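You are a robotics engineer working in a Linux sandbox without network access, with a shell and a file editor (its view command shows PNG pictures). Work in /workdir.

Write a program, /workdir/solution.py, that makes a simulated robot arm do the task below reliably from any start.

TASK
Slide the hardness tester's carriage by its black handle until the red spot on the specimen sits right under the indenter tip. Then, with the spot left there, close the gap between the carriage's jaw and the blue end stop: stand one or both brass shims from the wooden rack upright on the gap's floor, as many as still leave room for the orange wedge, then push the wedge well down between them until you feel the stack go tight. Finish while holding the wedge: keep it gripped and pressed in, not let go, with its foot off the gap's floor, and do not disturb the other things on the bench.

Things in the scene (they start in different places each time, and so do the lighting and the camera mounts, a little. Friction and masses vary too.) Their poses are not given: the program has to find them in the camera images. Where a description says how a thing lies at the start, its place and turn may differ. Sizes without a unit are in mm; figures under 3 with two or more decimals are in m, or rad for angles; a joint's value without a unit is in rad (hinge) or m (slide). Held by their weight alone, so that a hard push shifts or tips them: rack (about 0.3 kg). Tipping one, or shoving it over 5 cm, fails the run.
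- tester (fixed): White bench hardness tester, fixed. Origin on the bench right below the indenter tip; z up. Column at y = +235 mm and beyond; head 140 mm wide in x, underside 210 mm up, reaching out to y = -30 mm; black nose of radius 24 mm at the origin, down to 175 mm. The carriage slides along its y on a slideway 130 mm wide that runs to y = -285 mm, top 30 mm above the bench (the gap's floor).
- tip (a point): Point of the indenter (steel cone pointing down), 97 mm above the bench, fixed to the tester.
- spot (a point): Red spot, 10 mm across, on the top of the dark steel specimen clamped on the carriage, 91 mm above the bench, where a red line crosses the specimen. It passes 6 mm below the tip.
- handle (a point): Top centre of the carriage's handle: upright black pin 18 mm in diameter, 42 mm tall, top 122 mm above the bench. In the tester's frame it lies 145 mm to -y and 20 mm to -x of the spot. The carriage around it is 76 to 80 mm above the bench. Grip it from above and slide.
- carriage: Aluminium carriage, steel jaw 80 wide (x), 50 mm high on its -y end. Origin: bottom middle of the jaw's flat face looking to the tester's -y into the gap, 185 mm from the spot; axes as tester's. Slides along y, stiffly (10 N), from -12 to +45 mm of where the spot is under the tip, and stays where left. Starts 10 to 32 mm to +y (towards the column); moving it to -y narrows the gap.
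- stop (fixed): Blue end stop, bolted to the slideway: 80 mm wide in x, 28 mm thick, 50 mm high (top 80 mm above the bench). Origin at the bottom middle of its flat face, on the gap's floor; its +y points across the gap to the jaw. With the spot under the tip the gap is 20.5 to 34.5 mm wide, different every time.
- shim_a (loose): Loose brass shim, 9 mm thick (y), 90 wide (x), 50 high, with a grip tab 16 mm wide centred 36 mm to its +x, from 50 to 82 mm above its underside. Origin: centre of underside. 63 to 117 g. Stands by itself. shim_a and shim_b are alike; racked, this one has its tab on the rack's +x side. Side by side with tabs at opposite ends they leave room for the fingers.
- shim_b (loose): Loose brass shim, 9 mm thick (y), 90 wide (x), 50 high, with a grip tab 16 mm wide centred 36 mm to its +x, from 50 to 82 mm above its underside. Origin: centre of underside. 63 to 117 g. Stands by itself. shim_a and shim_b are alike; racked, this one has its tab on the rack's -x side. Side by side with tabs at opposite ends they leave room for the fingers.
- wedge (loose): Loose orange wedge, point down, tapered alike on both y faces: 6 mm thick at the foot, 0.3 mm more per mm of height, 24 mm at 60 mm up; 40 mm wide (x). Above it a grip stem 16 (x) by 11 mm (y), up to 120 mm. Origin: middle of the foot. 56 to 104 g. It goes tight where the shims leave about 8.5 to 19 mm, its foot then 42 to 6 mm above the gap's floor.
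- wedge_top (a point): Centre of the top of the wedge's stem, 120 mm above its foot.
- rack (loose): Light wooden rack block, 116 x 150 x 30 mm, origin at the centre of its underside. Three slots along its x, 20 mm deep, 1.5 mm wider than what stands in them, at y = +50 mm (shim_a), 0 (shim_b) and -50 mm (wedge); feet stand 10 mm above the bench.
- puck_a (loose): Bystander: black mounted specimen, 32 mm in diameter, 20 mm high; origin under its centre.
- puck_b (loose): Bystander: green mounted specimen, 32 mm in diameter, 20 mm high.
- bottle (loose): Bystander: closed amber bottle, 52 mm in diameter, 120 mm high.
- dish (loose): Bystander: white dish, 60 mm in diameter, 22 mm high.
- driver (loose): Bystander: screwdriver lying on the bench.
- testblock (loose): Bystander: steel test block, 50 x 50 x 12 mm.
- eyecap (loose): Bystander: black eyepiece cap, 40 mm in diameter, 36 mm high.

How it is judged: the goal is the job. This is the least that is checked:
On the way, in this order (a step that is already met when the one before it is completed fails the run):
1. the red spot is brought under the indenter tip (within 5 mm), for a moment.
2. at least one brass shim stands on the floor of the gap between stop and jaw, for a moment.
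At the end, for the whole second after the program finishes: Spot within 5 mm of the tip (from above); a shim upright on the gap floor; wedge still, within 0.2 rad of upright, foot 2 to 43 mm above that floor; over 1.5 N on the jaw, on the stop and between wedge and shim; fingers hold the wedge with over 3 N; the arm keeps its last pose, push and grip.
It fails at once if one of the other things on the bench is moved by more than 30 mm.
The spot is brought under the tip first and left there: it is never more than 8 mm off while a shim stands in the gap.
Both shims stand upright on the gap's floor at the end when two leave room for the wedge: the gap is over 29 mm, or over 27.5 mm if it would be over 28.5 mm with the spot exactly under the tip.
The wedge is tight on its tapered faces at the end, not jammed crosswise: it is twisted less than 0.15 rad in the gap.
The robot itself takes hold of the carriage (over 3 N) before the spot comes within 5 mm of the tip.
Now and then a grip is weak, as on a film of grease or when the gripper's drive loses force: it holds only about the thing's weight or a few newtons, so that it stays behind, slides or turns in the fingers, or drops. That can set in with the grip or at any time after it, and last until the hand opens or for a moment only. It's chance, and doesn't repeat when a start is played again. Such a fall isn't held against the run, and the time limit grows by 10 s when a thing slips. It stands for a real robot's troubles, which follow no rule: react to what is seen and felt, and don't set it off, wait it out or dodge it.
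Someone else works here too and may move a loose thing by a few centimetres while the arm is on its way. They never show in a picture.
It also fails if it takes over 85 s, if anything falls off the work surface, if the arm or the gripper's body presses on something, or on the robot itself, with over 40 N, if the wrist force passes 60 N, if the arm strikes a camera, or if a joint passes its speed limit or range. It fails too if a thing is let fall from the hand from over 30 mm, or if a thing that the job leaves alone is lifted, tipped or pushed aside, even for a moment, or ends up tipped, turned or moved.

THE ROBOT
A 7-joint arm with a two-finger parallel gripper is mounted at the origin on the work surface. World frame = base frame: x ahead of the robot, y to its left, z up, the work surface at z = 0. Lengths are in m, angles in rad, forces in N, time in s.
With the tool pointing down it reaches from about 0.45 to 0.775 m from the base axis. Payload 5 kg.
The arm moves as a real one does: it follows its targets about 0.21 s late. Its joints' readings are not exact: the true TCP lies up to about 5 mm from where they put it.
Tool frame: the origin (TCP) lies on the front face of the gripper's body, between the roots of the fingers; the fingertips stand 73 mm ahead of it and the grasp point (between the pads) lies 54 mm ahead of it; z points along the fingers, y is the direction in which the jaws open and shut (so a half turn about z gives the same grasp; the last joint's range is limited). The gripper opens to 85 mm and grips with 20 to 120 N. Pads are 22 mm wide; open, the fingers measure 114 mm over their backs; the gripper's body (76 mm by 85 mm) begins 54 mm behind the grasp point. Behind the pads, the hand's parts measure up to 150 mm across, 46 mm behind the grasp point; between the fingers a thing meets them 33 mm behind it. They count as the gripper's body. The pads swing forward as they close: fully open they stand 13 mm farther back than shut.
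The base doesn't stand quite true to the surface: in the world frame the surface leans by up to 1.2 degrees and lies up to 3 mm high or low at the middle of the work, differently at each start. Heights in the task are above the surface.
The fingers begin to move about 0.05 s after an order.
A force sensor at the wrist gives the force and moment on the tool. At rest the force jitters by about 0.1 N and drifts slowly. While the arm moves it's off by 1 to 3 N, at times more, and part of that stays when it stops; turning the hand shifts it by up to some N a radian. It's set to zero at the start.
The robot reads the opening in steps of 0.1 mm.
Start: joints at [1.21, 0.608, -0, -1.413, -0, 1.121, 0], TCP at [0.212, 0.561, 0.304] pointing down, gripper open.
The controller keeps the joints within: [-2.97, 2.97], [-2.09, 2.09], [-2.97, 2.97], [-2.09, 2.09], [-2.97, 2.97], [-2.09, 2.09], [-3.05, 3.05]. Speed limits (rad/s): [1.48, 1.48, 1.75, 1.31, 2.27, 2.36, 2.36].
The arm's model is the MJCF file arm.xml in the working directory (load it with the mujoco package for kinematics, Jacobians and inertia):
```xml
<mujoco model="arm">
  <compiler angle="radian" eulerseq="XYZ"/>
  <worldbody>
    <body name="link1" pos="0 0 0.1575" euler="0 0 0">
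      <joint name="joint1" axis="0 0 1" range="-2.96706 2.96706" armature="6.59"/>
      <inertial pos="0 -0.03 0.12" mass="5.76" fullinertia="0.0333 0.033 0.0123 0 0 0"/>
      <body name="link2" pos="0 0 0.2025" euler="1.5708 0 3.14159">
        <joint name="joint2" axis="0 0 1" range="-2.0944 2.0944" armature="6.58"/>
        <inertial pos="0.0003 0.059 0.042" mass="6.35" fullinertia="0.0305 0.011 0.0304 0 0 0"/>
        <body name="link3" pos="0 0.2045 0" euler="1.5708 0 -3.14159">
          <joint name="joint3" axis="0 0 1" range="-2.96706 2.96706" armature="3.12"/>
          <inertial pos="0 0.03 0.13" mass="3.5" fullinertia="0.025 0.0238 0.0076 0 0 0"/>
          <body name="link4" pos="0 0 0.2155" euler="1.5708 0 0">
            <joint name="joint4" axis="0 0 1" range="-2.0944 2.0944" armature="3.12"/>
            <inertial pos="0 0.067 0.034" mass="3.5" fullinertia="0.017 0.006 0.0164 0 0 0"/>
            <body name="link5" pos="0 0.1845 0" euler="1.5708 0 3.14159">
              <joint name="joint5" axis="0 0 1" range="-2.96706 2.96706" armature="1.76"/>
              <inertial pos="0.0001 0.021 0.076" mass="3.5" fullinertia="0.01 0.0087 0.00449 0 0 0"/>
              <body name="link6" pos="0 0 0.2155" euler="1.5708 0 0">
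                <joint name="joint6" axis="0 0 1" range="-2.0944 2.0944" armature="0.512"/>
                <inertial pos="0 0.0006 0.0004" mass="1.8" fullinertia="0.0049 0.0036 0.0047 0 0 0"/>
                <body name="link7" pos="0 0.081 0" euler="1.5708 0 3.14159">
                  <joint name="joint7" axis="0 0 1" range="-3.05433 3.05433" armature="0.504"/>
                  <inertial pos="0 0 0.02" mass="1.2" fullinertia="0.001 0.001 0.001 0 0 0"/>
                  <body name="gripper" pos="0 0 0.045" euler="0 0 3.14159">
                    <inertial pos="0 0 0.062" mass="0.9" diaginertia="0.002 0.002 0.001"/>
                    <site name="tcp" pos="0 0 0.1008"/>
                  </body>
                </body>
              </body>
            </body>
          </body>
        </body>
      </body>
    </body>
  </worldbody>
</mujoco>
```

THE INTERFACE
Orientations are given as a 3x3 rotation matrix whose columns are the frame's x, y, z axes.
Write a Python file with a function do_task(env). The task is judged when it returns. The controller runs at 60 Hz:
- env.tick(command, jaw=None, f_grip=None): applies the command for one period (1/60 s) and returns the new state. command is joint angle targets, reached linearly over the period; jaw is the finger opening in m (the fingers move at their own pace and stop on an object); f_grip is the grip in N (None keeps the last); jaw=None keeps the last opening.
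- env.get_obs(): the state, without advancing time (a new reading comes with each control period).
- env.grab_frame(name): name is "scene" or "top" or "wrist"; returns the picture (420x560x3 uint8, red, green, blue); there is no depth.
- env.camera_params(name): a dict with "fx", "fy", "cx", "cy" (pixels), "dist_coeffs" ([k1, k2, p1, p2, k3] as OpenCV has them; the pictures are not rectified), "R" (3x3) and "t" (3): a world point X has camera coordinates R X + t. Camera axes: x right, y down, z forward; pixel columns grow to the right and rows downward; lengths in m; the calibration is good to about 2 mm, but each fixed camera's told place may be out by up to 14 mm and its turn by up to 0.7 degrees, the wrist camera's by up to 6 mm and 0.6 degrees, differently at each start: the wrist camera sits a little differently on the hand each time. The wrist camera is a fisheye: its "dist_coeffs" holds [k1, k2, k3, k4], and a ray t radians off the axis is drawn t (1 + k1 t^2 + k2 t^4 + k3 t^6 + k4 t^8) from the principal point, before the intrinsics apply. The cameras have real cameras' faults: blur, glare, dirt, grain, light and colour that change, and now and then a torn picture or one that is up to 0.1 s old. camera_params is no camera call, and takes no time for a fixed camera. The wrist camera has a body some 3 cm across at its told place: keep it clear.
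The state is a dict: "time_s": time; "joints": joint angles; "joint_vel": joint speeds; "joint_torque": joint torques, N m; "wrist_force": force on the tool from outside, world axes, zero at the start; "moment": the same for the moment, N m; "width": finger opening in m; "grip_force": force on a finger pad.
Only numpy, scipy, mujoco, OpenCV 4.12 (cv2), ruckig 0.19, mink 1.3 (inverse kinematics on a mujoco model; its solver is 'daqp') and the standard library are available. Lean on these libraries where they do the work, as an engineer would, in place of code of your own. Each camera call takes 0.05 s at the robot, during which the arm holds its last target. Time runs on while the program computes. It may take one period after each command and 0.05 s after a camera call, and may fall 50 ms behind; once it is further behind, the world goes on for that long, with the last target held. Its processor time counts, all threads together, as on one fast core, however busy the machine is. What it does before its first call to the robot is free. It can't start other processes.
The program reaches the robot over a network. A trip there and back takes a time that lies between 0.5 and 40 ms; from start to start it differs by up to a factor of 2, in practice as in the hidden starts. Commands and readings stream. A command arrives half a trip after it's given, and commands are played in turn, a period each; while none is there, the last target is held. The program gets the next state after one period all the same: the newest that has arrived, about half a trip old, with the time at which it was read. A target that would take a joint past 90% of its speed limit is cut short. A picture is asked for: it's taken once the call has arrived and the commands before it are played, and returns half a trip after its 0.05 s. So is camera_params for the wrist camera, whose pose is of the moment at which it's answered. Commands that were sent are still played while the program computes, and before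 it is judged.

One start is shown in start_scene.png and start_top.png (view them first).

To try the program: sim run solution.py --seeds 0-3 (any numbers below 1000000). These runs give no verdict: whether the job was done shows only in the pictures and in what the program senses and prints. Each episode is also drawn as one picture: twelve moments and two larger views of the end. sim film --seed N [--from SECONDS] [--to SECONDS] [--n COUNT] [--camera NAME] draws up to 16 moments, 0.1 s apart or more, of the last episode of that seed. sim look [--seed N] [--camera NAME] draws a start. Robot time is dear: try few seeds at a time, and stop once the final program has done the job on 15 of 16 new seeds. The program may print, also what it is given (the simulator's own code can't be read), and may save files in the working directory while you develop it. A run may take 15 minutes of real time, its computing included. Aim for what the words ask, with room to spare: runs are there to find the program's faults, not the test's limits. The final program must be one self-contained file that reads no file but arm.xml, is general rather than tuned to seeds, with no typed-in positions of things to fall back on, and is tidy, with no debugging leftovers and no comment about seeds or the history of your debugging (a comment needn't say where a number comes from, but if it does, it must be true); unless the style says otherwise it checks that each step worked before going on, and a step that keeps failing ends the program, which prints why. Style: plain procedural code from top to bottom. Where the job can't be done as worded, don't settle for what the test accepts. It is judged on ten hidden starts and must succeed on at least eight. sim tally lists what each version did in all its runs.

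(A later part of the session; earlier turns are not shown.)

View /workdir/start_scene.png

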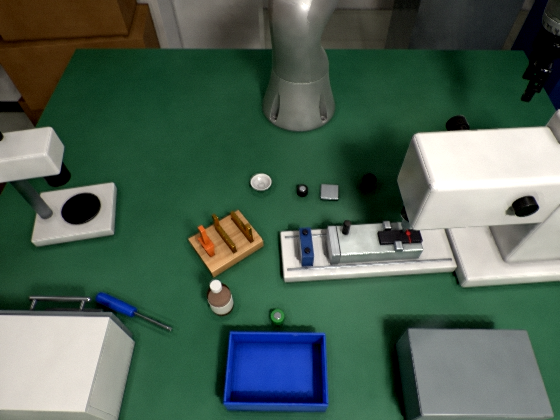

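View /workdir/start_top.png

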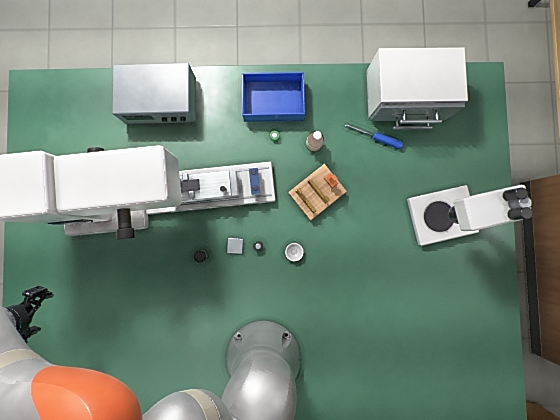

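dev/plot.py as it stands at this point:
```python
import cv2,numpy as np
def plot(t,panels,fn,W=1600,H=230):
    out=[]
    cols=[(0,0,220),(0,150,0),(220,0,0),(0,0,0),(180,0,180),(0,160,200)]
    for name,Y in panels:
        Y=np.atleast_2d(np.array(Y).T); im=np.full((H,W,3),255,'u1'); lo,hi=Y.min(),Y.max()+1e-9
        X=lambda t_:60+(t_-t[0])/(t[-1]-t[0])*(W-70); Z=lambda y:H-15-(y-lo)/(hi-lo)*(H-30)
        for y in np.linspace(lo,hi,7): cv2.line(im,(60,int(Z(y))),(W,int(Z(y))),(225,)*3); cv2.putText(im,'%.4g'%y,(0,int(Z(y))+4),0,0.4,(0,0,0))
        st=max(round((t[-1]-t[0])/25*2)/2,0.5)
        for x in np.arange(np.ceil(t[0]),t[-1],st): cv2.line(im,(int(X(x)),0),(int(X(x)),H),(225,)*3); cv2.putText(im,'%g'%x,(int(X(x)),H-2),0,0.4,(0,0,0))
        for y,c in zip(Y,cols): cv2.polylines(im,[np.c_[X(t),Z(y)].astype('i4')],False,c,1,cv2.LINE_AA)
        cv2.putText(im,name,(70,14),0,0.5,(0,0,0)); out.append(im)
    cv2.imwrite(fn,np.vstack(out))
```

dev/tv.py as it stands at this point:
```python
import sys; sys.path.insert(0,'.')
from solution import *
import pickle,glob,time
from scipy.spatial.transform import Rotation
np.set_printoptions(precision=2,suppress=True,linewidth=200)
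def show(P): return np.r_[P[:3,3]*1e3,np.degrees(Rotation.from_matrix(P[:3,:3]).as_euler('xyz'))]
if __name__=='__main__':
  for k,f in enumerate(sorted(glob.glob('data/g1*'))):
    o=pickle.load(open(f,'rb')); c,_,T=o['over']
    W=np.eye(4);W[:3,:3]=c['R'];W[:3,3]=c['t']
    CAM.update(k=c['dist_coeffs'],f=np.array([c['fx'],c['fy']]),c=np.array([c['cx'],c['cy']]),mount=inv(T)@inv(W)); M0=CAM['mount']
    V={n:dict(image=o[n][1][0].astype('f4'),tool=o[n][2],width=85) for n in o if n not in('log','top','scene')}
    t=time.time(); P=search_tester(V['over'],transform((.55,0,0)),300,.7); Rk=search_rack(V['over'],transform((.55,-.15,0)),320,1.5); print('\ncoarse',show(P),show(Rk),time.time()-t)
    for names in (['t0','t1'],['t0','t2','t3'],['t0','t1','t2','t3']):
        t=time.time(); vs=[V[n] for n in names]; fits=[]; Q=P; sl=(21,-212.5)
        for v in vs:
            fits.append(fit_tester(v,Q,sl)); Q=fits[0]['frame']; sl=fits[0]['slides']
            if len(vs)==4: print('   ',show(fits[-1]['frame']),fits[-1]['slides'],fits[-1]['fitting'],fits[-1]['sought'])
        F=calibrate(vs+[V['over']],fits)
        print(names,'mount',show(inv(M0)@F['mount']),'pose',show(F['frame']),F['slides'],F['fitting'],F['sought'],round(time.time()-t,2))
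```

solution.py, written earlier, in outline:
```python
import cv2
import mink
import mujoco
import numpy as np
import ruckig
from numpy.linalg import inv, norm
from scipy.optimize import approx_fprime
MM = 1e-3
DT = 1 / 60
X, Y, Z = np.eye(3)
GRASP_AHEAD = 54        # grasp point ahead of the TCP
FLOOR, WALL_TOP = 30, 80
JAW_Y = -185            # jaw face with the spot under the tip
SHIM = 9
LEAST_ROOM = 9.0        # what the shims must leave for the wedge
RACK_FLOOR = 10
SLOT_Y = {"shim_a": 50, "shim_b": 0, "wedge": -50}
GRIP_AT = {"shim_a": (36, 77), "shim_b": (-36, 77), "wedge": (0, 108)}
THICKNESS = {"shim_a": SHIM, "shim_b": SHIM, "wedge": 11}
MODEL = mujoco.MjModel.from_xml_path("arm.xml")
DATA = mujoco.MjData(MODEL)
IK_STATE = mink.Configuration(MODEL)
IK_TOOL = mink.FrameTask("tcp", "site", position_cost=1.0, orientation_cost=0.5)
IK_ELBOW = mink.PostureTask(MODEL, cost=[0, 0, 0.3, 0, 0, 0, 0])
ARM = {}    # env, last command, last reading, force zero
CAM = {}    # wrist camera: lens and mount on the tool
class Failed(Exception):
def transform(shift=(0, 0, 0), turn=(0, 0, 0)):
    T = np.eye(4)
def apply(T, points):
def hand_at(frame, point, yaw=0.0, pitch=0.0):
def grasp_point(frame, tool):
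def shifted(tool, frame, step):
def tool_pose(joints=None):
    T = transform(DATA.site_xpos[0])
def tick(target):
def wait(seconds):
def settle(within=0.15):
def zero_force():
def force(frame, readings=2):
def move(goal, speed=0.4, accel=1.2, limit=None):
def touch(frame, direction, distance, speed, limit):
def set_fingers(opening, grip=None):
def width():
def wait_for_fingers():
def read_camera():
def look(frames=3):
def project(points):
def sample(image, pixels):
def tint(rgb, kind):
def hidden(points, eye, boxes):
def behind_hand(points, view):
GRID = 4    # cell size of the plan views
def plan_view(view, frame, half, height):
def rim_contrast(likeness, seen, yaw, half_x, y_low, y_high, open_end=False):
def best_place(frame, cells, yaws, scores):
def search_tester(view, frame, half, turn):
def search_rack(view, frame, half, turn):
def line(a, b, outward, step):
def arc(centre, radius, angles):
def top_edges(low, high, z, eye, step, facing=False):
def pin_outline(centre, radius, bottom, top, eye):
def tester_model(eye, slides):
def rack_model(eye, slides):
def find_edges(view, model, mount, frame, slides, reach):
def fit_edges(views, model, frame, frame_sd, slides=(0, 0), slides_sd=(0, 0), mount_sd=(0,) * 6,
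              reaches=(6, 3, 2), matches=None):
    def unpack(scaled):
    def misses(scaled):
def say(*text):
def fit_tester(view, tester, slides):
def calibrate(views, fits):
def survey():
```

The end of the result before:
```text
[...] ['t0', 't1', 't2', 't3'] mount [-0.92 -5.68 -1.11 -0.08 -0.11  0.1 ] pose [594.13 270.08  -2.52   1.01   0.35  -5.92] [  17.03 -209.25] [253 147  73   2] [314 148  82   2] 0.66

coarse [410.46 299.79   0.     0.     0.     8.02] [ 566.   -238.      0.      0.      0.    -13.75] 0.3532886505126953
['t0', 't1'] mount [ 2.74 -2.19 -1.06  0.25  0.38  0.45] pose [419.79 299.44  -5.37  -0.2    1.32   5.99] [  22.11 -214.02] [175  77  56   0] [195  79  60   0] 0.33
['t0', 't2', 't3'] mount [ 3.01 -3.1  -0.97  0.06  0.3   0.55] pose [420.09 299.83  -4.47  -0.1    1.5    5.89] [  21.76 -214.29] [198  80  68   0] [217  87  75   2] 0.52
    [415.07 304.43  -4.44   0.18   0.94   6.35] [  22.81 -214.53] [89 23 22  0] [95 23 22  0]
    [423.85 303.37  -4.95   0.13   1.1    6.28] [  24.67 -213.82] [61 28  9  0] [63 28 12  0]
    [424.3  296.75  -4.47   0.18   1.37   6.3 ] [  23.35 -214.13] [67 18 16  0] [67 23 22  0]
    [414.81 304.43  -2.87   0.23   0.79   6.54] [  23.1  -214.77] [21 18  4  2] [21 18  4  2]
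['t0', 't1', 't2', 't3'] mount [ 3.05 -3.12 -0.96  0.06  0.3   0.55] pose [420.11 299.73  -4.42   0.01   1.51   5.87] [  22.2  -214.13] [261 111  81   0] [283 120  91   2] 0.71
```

```bash
cd /workdir; time sim run dev/run.py --seeds 0-1
```

```text
seed 0: ran (51.73 s, 0.11 s of it while the program computed)
  peaks (forces smoothed over 0.04 s; joint_speed as a share of its limit): {'wrist_N': 22.42, 'joint_speed': 0.83}
  printed:
    id e3c7f
    [  6.3 s] view [0.444 0.244 0.001] [  19.497 -208.688] [75 27 12  0] [94 28 22  0]
    [  8.6 s] view [0.45  0.248 0.002] [  20.898 -207.355] [55 45  6  0] [69 46  6  0]
    [ 11.4 s] view [0.449 0.243 0.001] [  19.497 -208.947] [10  2  0  0] [10  2  0  0]
    [ 11.4 s] tester [0.45  0.243 0.002] [  20.986 -207.149] [147  97  28   1] [188  99  53   2] [-2.584 -3.124 -0.592]
    [ 13.5 s] handle 16.79 [-2.371  2.325  7.354] 38.80564749240875
    [ 14.9 s] slid [-3.844 10.002  6.276] [ -20.016 -144.368  112.135]
    [ 18.5 s] after [   0.237 -207.213] [69 28 14  2] [69 28 22  6] [0.033 0.161 0.077]
    [ 20.5 s] rack [ 2.498 -5.761  2.024] 1.5706532921208296 [28 18  0  0] [28 18  0  0]
    [ 22.4 s] rack [0.63  0.071 0.457] 0.08857188885960587 [18 18  0  0] [18 18  0  0]
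    [ 22.9 s] shim_a True 7.7379999999999995 [-0.677 -0.064  4.7  ] 59.537458419799805
    [ 24.9 s] lifted 7.7379999999999995 [ 0.049 -0.185 -1.015]
    [ 29.9 s] wall 1 True -184.76336777894846 -183.8808053951814
    [ 31.8 s] wall 0 True -207.21271330927823 -206.79893663533215
    [ 32.8 s] floor 32.098574367636175
    [ 37.3 s] rack [0.085 0.321 0.977] 0.03463218151412061 [34 18  0  0] [47 18  0  0]
    [ 39.0 s] rack [ 0.287 -0.021  0.22 ] -0.0005397698152606958 [17 18  0  0] [17 18  0  0]
    [ 39.4 s] wedge True 9.927999999999999 [-0.36   0.571  3.423] 58.69370698928833
    [ 41.4 s] lifted 9.927999999999999 [-0.321 -0.047 -0.449]
    [ 44.0 s] expect 23.606229199497477
    [ 47.8 s] wedge 24.83333333333302 -0.09200567465964582 [-1.593 -0.845 18.421] 60.92269778251648
    [ 48.3 s] wedge 24.83333333333302 -0.09200567465964582 [-1.58  -0.896 18.995] 60.95364332199097
    [ 48.8 s] wedge 24.83333333333302 -0.09200567465964582 [-1.572 -0.857 19.007] 60.95481991767883
    [ 49.3 s] wedge 24.83333333333302 -0.09200567465964582 [-1.585 -0.855 19.065] 60.95572471618652
    end 50.4167
seed 1: ran (65.29 s, 0.24 s of it while the program computed)
  peaks (forces smoothed over 0.04 s; joint_speed as a share of its limit): {'wrist_N': 24.07, 'joint_speed': 0.83}
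  printed:
    id d2ff0
    [  6.3 s] view [ 0.414  0.304 -0.005] [  23.302 -214.139] [99 41 22  0] [99 46 22  0]
    [  8.6 s] view [ 0.425  0.302 -0.005] [  23.75  -213.717] [66 43 10  0] [67 46 10  0]
    [ 11.3 s] view [ 0.415  0.303 -0.005] [  23.302 -215.028] [49  4  0  0] [51  4  0  0]
    [ 11.3 s] tester [ 0.42   0.299 -0.004] [  22.571 -214.027] [260 112  52   0] [263 119  54   0] [ 2.941 -2.237 -2.48 ]
    [ 13.5 s] handle 16.79 [-1.798 -3.769  8.907] 38.78700256347656
    [ 15.0 s] slid [-1.987 10.145  3.761] [ -19.985 -144.367  112.102]
    [ 18.2 s] after [   1.814 -214.098] [94 28 22  0] [99 28 22  6] [ 0.017 -0.146 -0.024]
    [ 20.4 s] rack [ 4.113 -6.816  2.003] 0.36186927596604807 [28 18  0  0] [28 18  0  0]
    [ 22.3 s] rack [0.757 0.572 0.645] -0.018460276954645118 [18 18  0  0] [18 18  0  0]
    [ 22.8 s] shim_a True 7.592 [0.08  0.368 3.331] 59.60172772407532
    [ 24.7 s] lifted 7.592 [-0.077  0.114 -0.942]
    [ 29.6 s] wall 1 True -183.1863594465147 -183.71997459404736
    [ 31.7 s] wall 0 True -214.09823241892514 -213.68675805432278
    [ 32.5 s] floor 33.084535426591344
    [ 36.6 s] rack [0.008 0.249 0.249] -0.03960995287637426 [78  0  0  0] [78  0  0  0]
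    [ 38.5 s] rack [ 0.462  0.612 -0.03 ] -0.01873139666734401 [57  0  0  0] [57  0  0  0]
    [ 38.9 s] shim_b True 7.592 [-1.511  0.418  5.334] 59.37457859516144
    [ 40.9 s] lifted 7.592 [-0.286 -0.089 -1.042]
    [ 45.8 s] wall 1 True -183.71997459404736 -183.8973175973116
    [ 46.5 s] floor 33.63151327635909
    [ 51.1 s] rack [0.337 0.252 0.047] 0.05101210211809706 [43 18  0  0] [43 18  0  0]
    [ 52.7 s] rack [ 0.238  0.293 -0.088] 0.008619392762437807 [17 18  0  0] [17 18  0  0]
    [ 53.1 s] wedge True 9.927999999999999 [-0.343  0.53   2.72 ] 58.451160192489624
    [ 55.1 s] lifted 9.927999999999999 [ 0.378  0.026 -1.277]
    [ 57.9 s] expect 30.70186514329606
    [ 61.4 s] wedge 31.466666666666384 -0.2768352717008895 [-1.754  0.294 17.02 ] 60.816489458084106
    [ 61.9 s] wedge 31.466666666666384 -0.2768352717008895 [-1.752  0.334 17.175] 60.89847922325134
    [ 62.4 s] wedge 31.466666666666384 -0.2768352717008895 [-1.795  0.29  16.864] 60.82840919494629
    [ 62.9 s] wedge 31.466666666666384 -0.2768352717008895 [-1.869  0.257 16.94 ] 60.832897424697876
    end 63.9833
seed 0 drawn, picture: /workdir/pics/film_6_0.png
seed 1 drawn, picture: /workdir/pics/film_6_1.png
2 run

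real	2m40.968s
user	0m0.063s
sys	0m0.027s
```

View /workdir/pics/film_6_1.png

```bash
cd /workdir; cat > dev/sv.py <<'E'
import sys,pickle,cv2,numpy as np
sys.path.insert(0,'dev')
from plot import plot
def load(n): return pickle.load(open(f'data/r_{n}.pkl','rb'))
def sheet(n,idx=None,fn='m0.png',crop=(60,360,60,500),sc=1,cols=4):
    V=load(n)['views']; I=[]
    for i in (idx or range(len(V))):
        im=cv2.resize(V[i]['image'][crop[0]:crop[1],crop[2]:crop[3],::-1].copy(),None,fx=sc,fy=sc,interpolation=cv2.INTER_CUBIC); cv2.putText(im,'%d %.1f'%(i,V[i]['t']),(5,18),0,0.6,(0,255,255),2); I.append(im)
    while len(I)%cols: I.append(I[0]*0)
    cv2.imwrite(fn,np.vstack([np.hstack(I[i:i+cols]) for i in range(0,len(I),cols)]))
def trace(n,a,b,fn='m1.png'):
    R=load(n);L=R['log']; L=L[(L[:,0]>a)&(L[:,0]<b)]; T=R['survey'][0]; Q=T[:3,:3]
    c=(L[:,1:4]-T[:3,3])@Q*1e3; m=(L[:,4:7]-T[:3,3])@Q*1e3; F=L[:,7:10]@Q; F-=F[:5].mean(0); M=L[:,10:13]@Q
    plot(L[:,0],[('y',np.c_[c[:,1],m[:,1]]),('z',np.c_[c[:,2],m[:,2]]-54),('F',F),('M',M-M[:5].mean(0)),('w,grip',L[:,13:15]*[1e3,1])],fn)
E
python -c "
import sys; sys.path.insert(0,'dev')
from sv import *
sheet('d2ff0'); trace('d2ff0',26.5,33.6); trace('d2ff0',57.5,63,'m2.png')"
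```

View /workdir/m0.png

View /workdir/m1.png

View /workdir/m2.png

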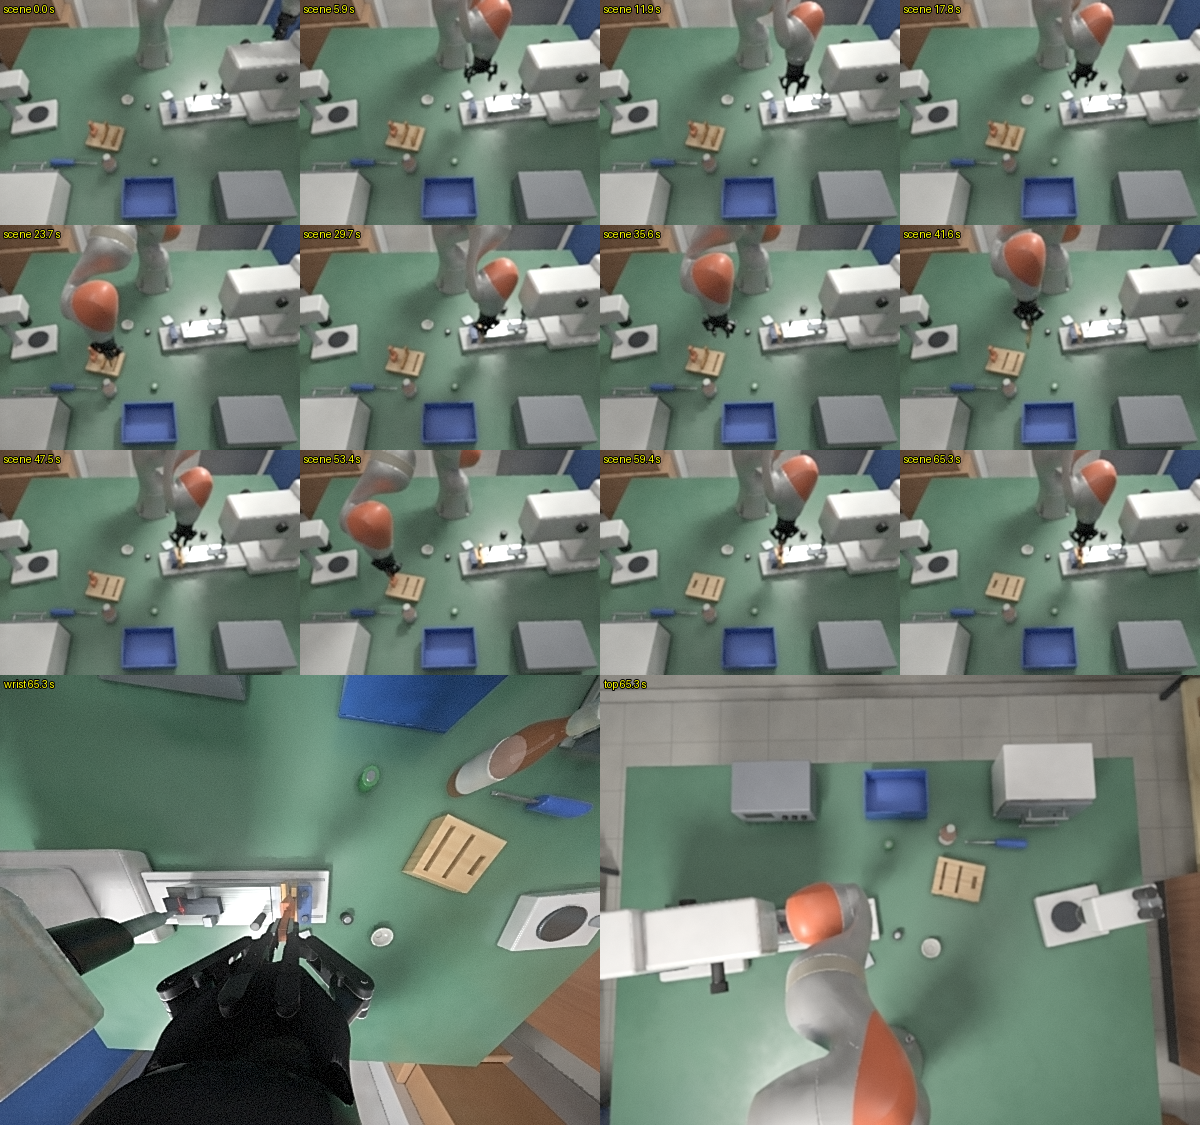

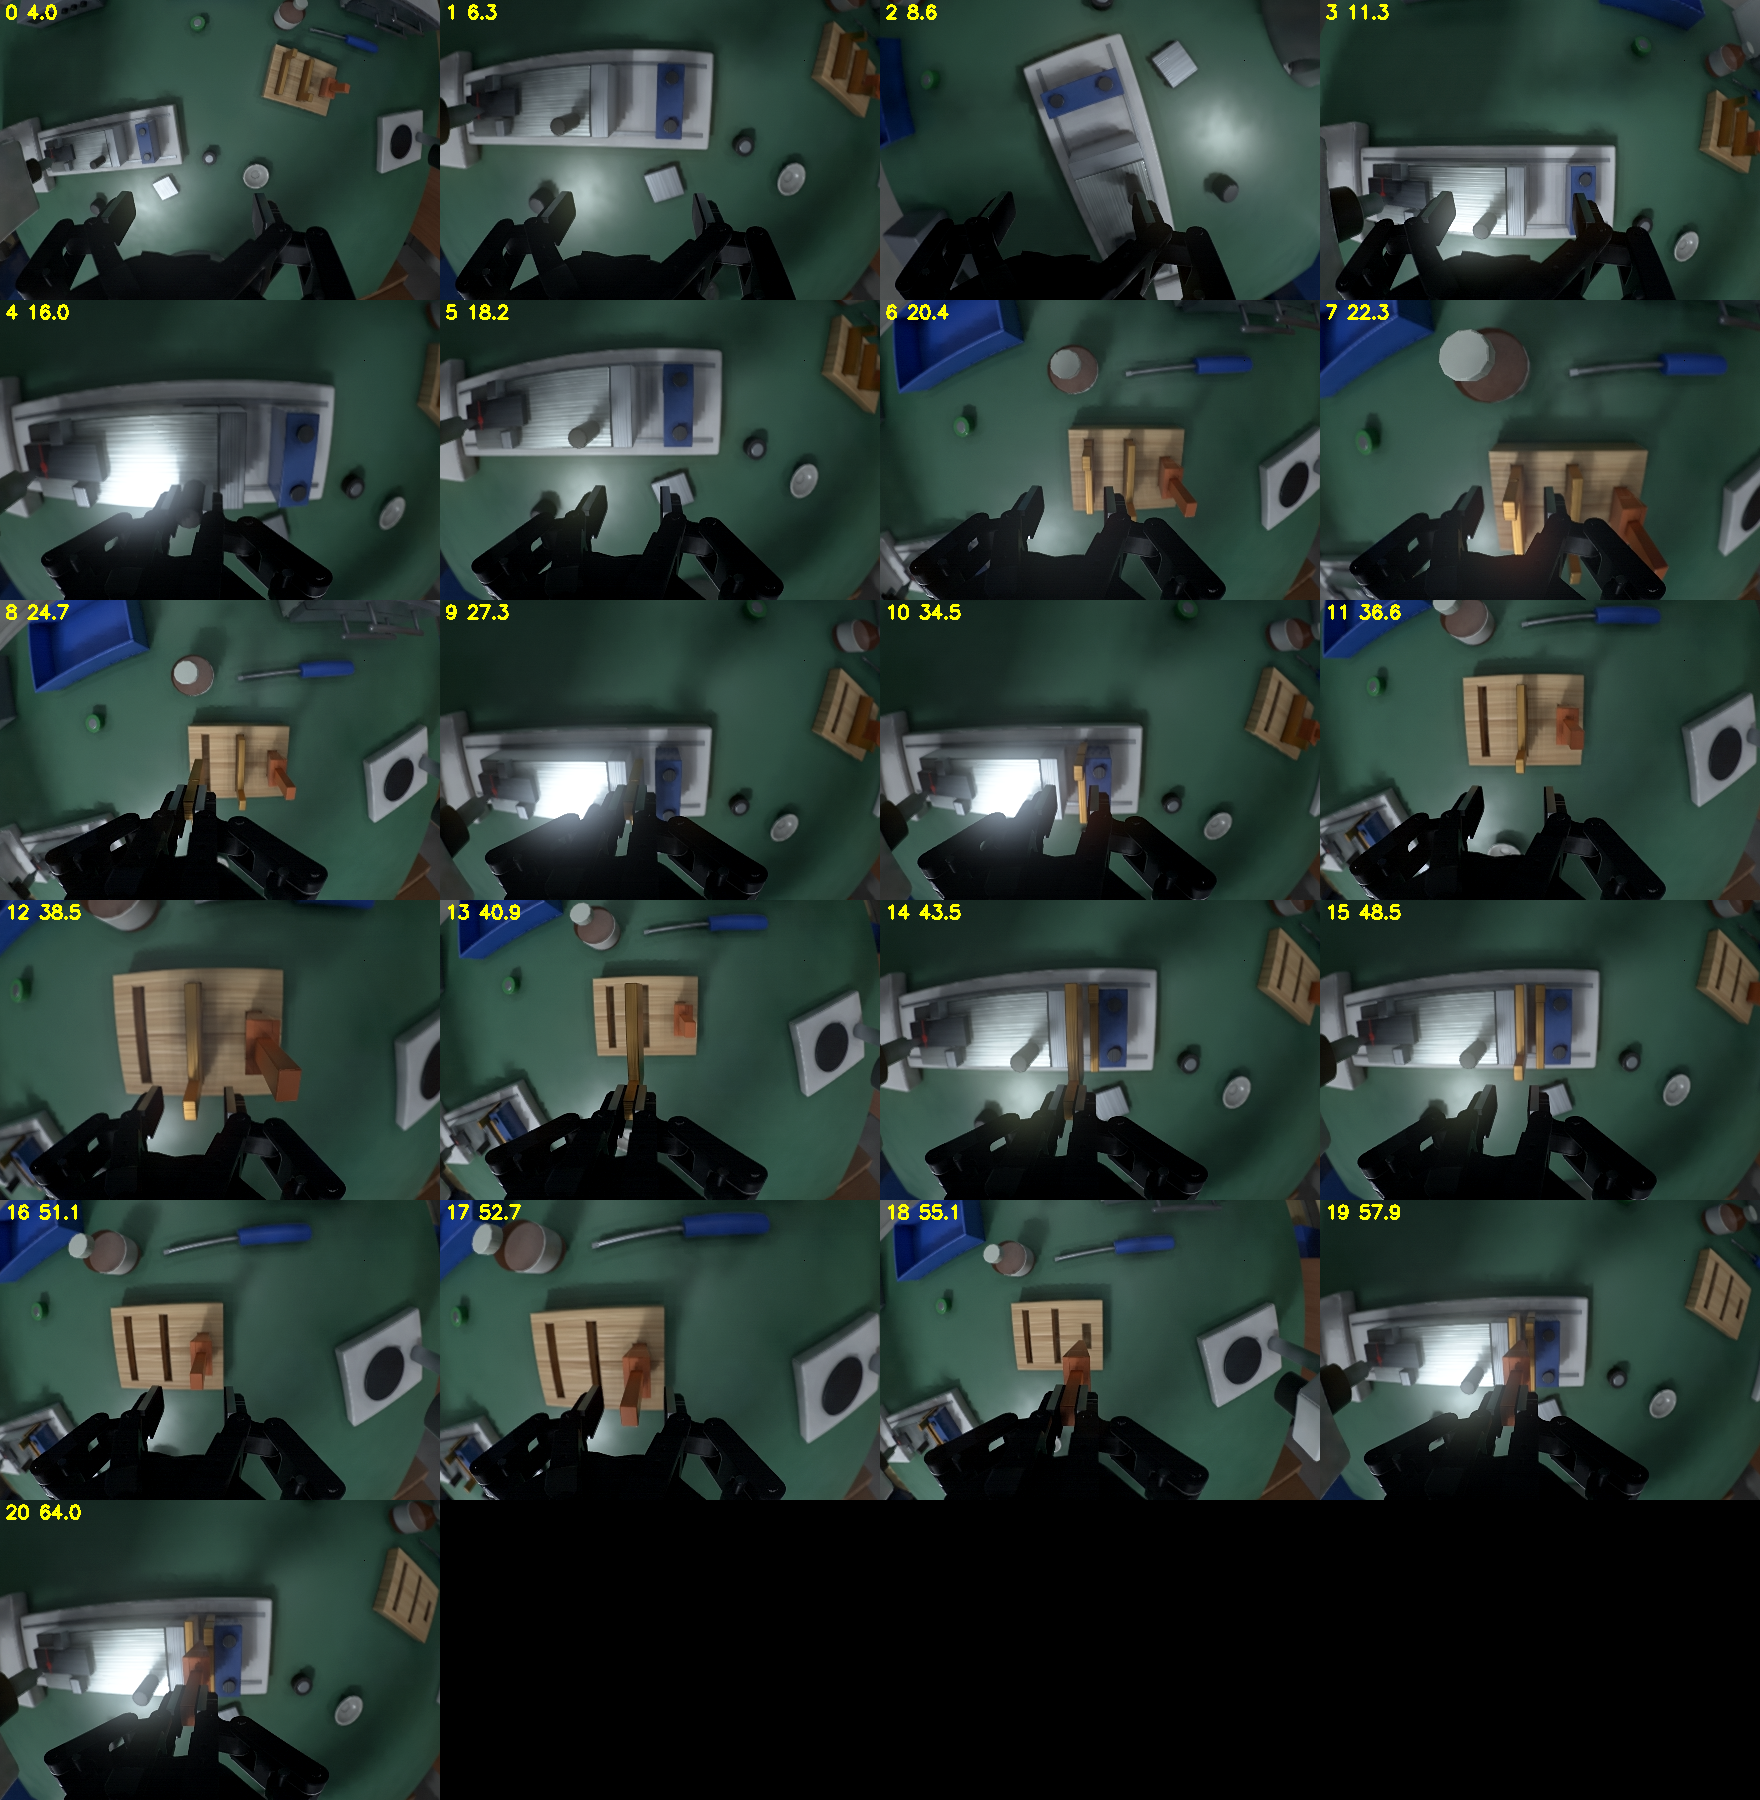

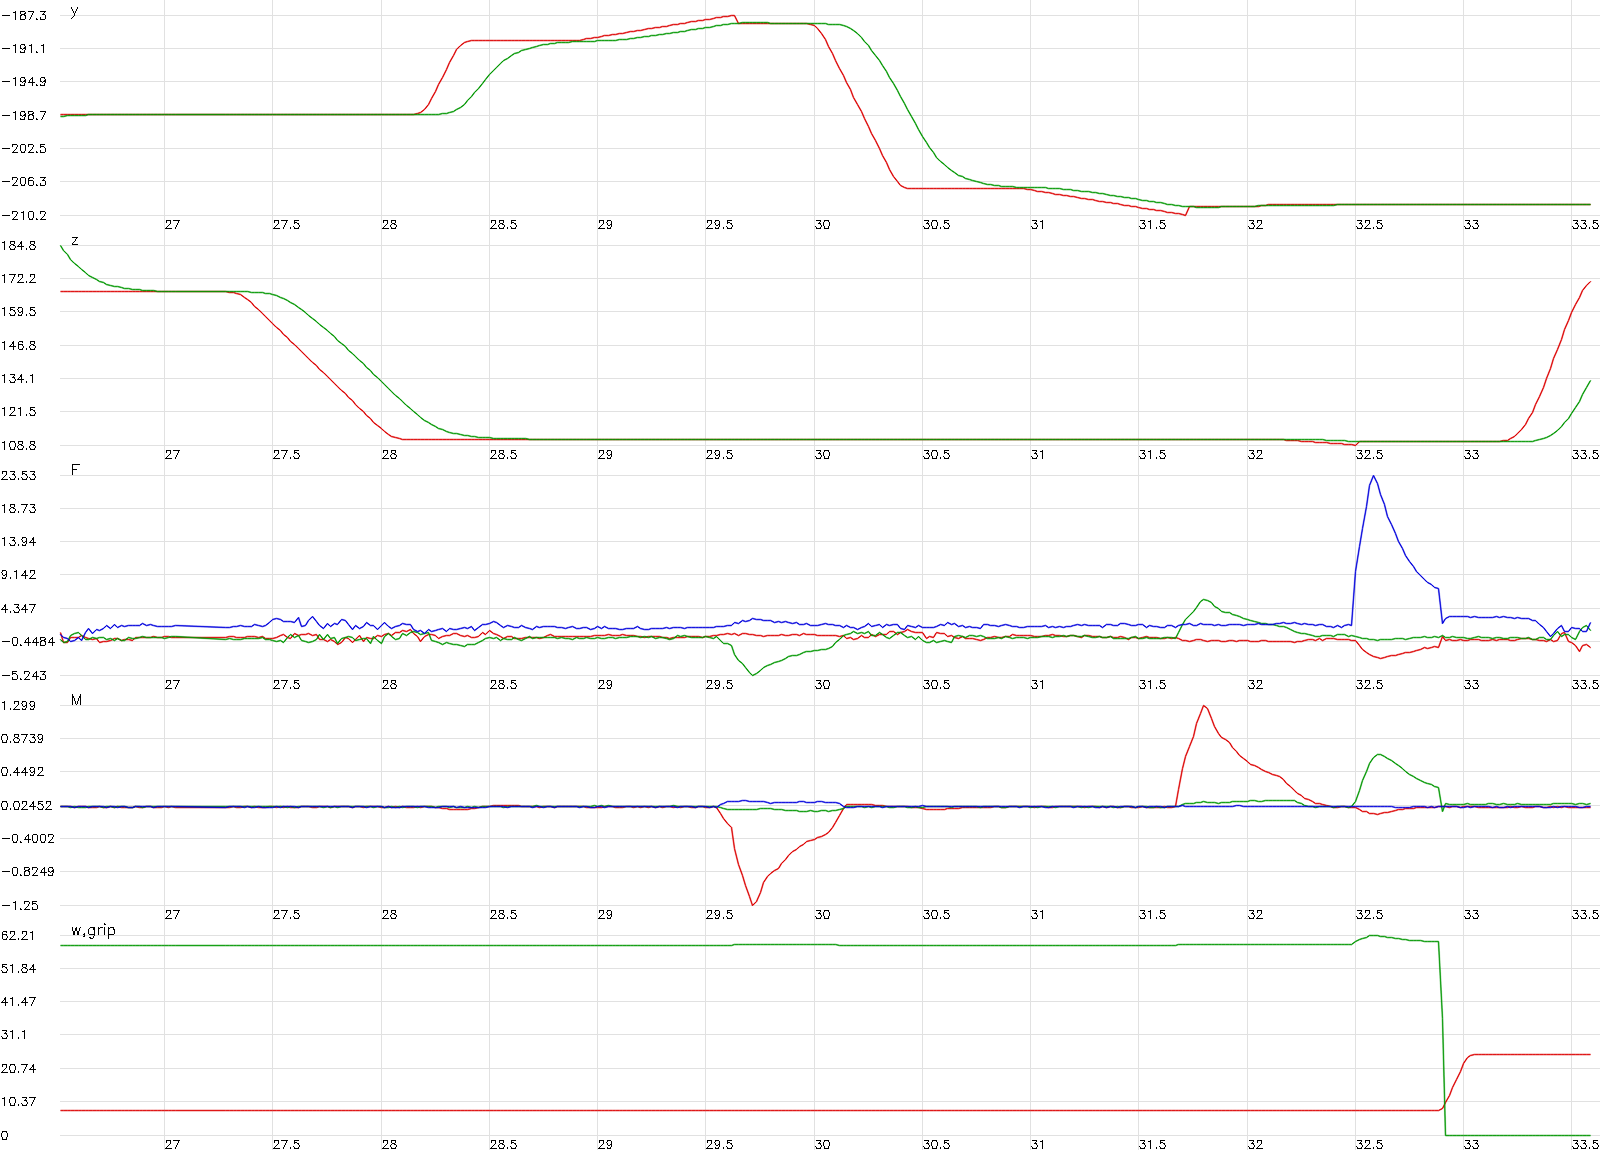

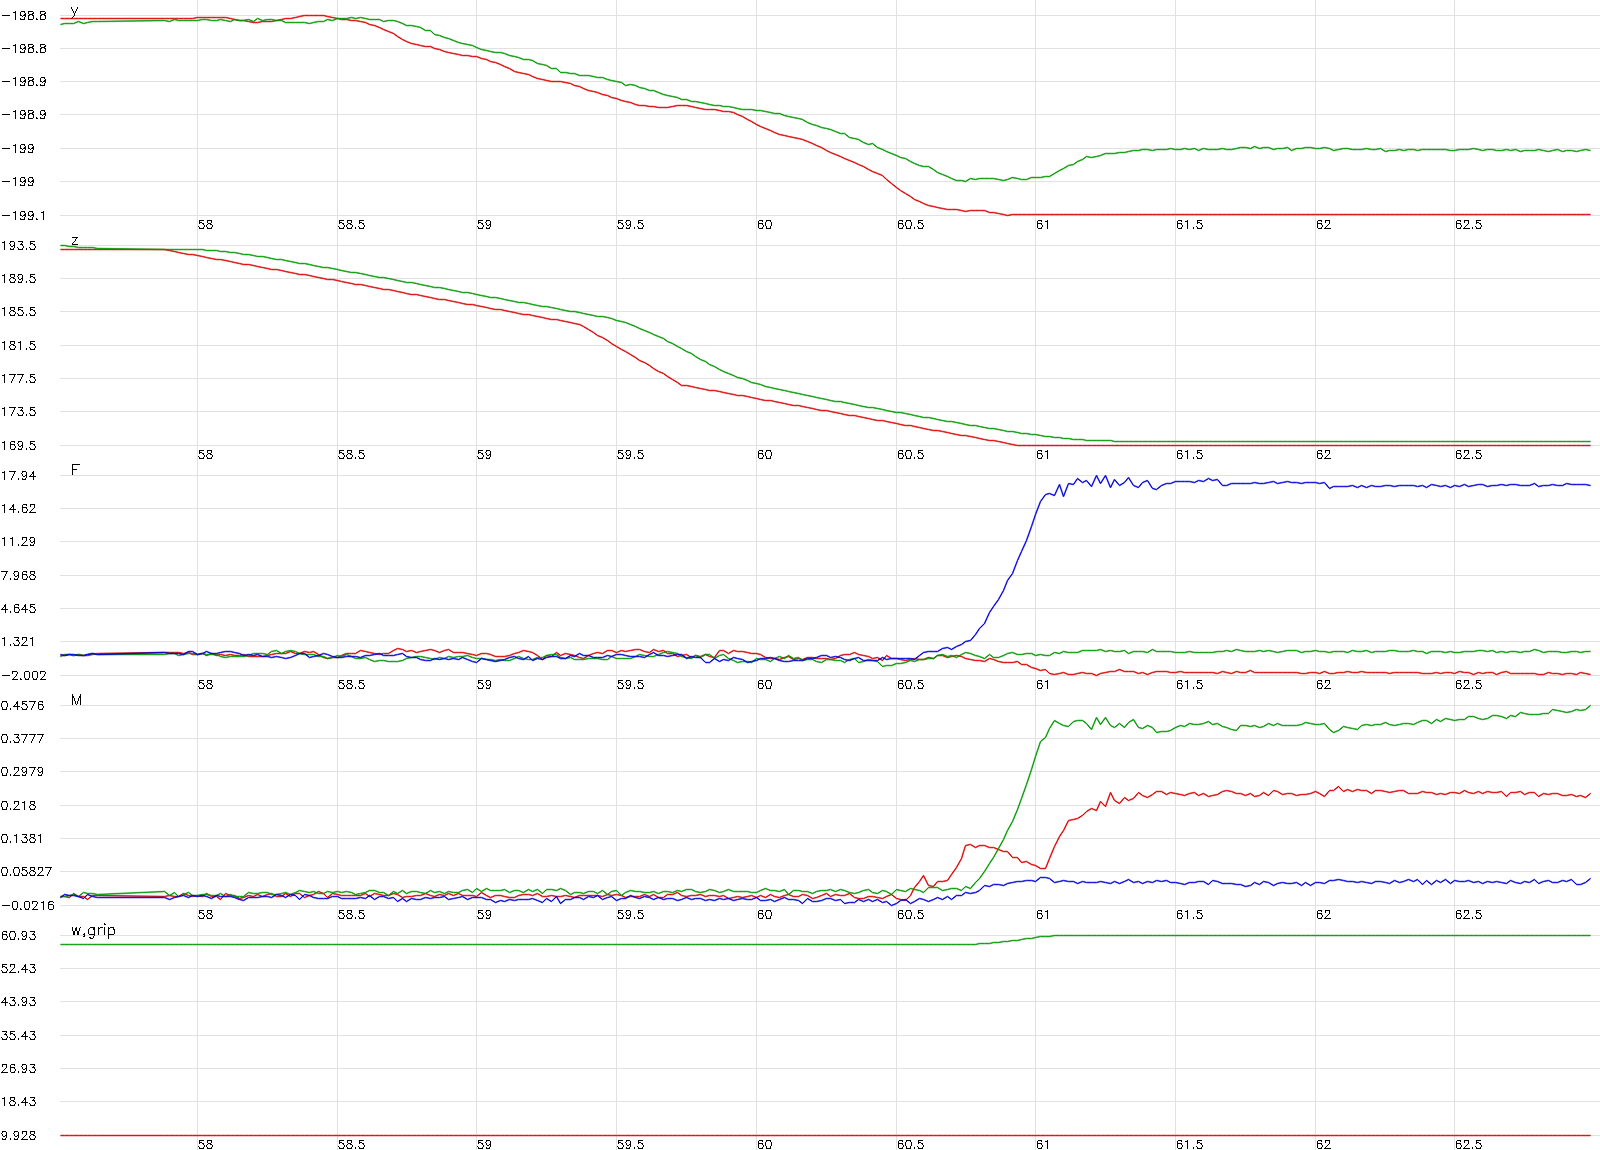

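```bash
cd /workdir; cat > dev/t2.py <<'E'
import sys; sys.path.insert(0,'.'); sys.path.insert(0,'dev')
import solution as S
from solution import *
from sv import load
from tv import show
orig=S.tester_model
for n in ('e3c7f','d2ff0'):
    R=load(n); L=R['log']; T=R['survey'][0]
    for v in R['views']:
        k=(L[:,0]<v['t'])&(L[:,0]>v['t']-0.42); Q=v['tool'][:3,:3]
        print('%.1f'%v['t'],round(v['width']),'M(1e-3)',L[k,10:13].mean(0)*1e3,'F',L[k,7:10].mean(0),k.sum(),'yaw',round(np.arctan2(Q[1,0],Q[0,0]),2))
    k=(L[:,0]>14.1)&(L[:,0]<15); k0=(L[:,0]>12.7)&(L[:,0]<13)
    print('slide',L[k,7:13].mean(0)-L[k0,7:13].mean(0))
    V=[dict(v,image=v['image'].astype('f4')) for v in R['views']]
    for dz in (0,1.5,3,4.5):
        def tm(eye,sl):
            p,b=orig(eye,sl); p[0][0][:,2]-=dz*MM; return p,b
        S.tester_model=tm
        CAM.update(R['cam']); CAM['mount']=V[0]['mount']
        fits=[fit_tester(v,T,R['survey'][1]) for v in V[1:4]]
        F=calibrate(V[1:4]+V[:1],fits); M0=CAM['mount']; CAM['mount']=F['mount']
        G=fit_edges([V[5]],tm,F['frame'],(1,1,.5,0,0,.002),(0,F['slides'][1]),(4,.3))
        print(dz,show(F['frame']),F['slides'],F['fitting'],show(inv(M0)@F['mount']),G['slides'],G['fitting'])
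E
OMP_NUM_THREADS=1 python dev/t2.py
```

```text
4.1 85 M(1e-3) [-209.96 -201.49  -77.21] F [ 6.23 -6.3  -0.36] 10 yaw 0.0
6.3 85 M(1e-3) [-253.04 -251.97  -79.07] F [ 6.54 -7.53 -0.38] 10 yaw -0.14
8.6 85 M(1e-3) [-530.93  126.5  -138.11] F [ -3.8  -15.64   0.12] 10 yaw -2.01
11.4 85 M(1e-3) [-155.16   75.94 -137.95] F [ 6.32 -7.25  2.27] 10 yaw -0.11
16.0 17 M(1e-3) [1823.36  247.33  -71.96] F [4.14 2.94 6.56] 10 yaw -0.12
18.5 40 M(1e-3) [-245.15 -240.9   -78.71] F [ 6.38 -6.95 -0.35] 10 yaw -0.12
20.5 45 M(1e-3) [-256.03 -225.69  -89.15] F [ 6.51 -7.57  0.04] 10 yaw -0.18
22.4 45 M(1e-3) [-254.59 -222.54  -87.93] F [ 6.37 -7.43  0.05] 10 yaw -0.15
24.9 8 M(1e-3) [-266.54 -256.82  -88.14] F [ 6.37 -7.68 -0.95] 10 yaw -0.15
27.2 8 M(1e-3) [-265.31 -257.68  -86.08] F [ 6.25 -7.35 -1.19] 10 yaw -0.12
34.8 25 M(1e-3) [-260.34 -232.05  -89.29] F [ 6.63 -7.36  0.05] 10 yaw -0.12
37.3 45 M(1e-3) [-254.35 -232.87  -90.85] F [ 6.82 -7.36  0.04] 10 yaw -0.15
39.0 45 M(1e-3) [-252.71 -225.44  -88.07] F [ 6.47 -7.35 -0.12] 10 yaw -0.15
41.4 10 M(1e-3) [-250.21 -214.94  -83.26] F [ 6.14 -7.37 -0.61] 10 yaw -0.15
44.0 10 M(1e-3) [-250.51 -216.47  -84.34] F [ 6.25 -7.15 -0.65] 10 yaw -0.12
50.4 10 M(1e-3) [-406.98  278.66  -74.55] F [ 4.67 -7.99 18.4 ] 10 yaw -0.12
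slide [-2.18 10.64  6.8   2.13  0.47  0.02]
0 [449.61 243.49   3.52   0.76   0.68  -6.75] [  21.33 -206.9 ] [147  97  28   1] [-2.62 -2.98 -0.93  0.26  0.36  0.47] [   0.66 -206.96] [69 28 13  5]
1.5 [449.64 243.42   4.62   0.71   0.67  -6.76] [  21.11 -206.89] [147  97  28   1] [-2.47 -2.68 -1.    0.32  0.33  0.46] [   0.26 -206.9 ] [69 28 13  6]
3 [449.63 243.38   5.97   0.74   0.59  -6.76] [  21.17 -206.81] [147  96  26   2] [-2.19 -2.63 -0.93  0.33  0.29  0.44] [  -0.13 -206.77] [64 24 13  6]
4.5 [449.59 243.35   7.24   0.76   0.5   -6.75] [  21.3  -206.75] [147  87  26   2] [-1.75 -2.5  -0.76  0.36  0.21  0.4 ] [  -0.65 -206.66] [63 23  8  6]
4.0 85 M(1e-3) [  7.04  38.59 -23.7 ] F [-5.71  0.18 -0.45] 12 yaw -0.0
6.3 85 M(1e-3) [  6.27  14.37 -23.18] F [-5.56 -0.54  0.16] 12 yaw 0.14
8.6 85 M(1e-3) [  42.97   18.39 -169.17] F [-7.1   8.31  0.12] 12 yaw -1.79
11.3 85 M(1e-3) [-19.53 331.03 -24.33] F [-6.28 -0.4  -0.93] 12 yaw 0.11
16.0 17 M(1e-3) [1935.69  665.26  -67.95] F [-8.5   9.53  4.28] 12 yaw 0.1
18.2 40 M(1e-3) [  6.85  11.27 -16.  ] F [-5.26  0.08  0.22] 12 yaw 0.1
20.4 45 M(1e-3) [ 14.82  18.53 -48.92] F [-7.12  0.81  0.09] 12 yaw -0.24
22.3 45 M(1e-3) [ 15.78  18.15 -48.42] F [-6.96  0.73  0.07] 13 yaw -0.23
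24.7 8 M(1e-3) [  8.93 -12.94 -45.66] F [-6.92  0.72 -0.8 ] 13 yaw -0.23
27.3 8 M(1e-3) [ 10.32 -23.85 -22.49] F [-5.47 -0.33 -0.78] 13 yaw 0.1
34.5 25 M(1e-3) [  7.59   8.35 -23.58] F [-5.38 -0.52  0.16] 12 yaw 0.1
36.6 45 M(1e-3) [ 12.42  17.22 -50.49] F [-7.1   0.72  0.25] 12 yaw -0.23
38.5 45 M(1e-3) [ 14.52  13.59 -47.23] F [-6.75  0.8   0.23] 12 yaw -0.23
40.9 8 M(1e-3) [ 24.06  47.04 -46.89] F [-6.94  0.77 -0.72] 12 yaw -0.23
43.5 8 M(1e-3) [  2.63  37.7  -22.09] F [-5.7  -0.35 -0.58] 12 yaw 0.1
48.5 25 M(1e-3) [  5.8    1.88 -24.29] F [-5.09 -0.49  0.48] 12 yaw 0.1
51.1 45 M(1e-3) [  7.64   9.9  -50.69] F [-6.74  0.37  0.64] 12 yaw -0.23
52.7 45 M(1e-3) [ 11.72  12.56 -50.22] F [-6.81  0.53  0.42] 12 yaw -0.23
55.1 10 M(1e-3) [ 17.74  16.77 -49.35] F [-6.6   0.45 -0.82] 12 yaw -0.23
57.9 10 M(1e-3) [  5.39  -0.51 -18.31] F [-5.56 -0.15 -0.3 ] 12 yaw 0.1
64.0 10 M(1e-3) [203.32 466.96  12.1 ] F [-7.01  0.03 16.65] 13 yaw 0.1
slide [-3.22 10.45  4.44  1.99  0.67 -0.04]
0 [420.44 299.48  -4.11  -0.17   1.26   5.87] [  22.53 -214.06] [260 113  52   0] [ 2.93 -2.25 -2.48  0.17  0.32  0.57] [   1.77 -214.13] [94 28 22  0]
1.5 [420.37 299.47  -2.87  -0.12   1.35   5.9 ] [  22.02 -213.95] [260 113  53   0] [ 3.15 -2.11 -2.29  0.21  0.27  0.53] [   1.37 -213.99] [95 26 22  2]
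3 [420.3  299.45  -1.66  -0.06   1.39   5.93] [  21.63 -213.81] [259 113  53   0] [ 3.36 -1.98 -2.08  0.25  0.22  0.49] [   1.04 -213.82] [96 25 22  6]
4.5 [420.19 299.41  -0.44   0.01   1.43   5.98] [  21.27 -213.63] [259 113  53   0] [ 3.55 -1.76 -1.91  0.3   0.18  0.44] [   0.73 -213.62] [95 25 22  6]
```

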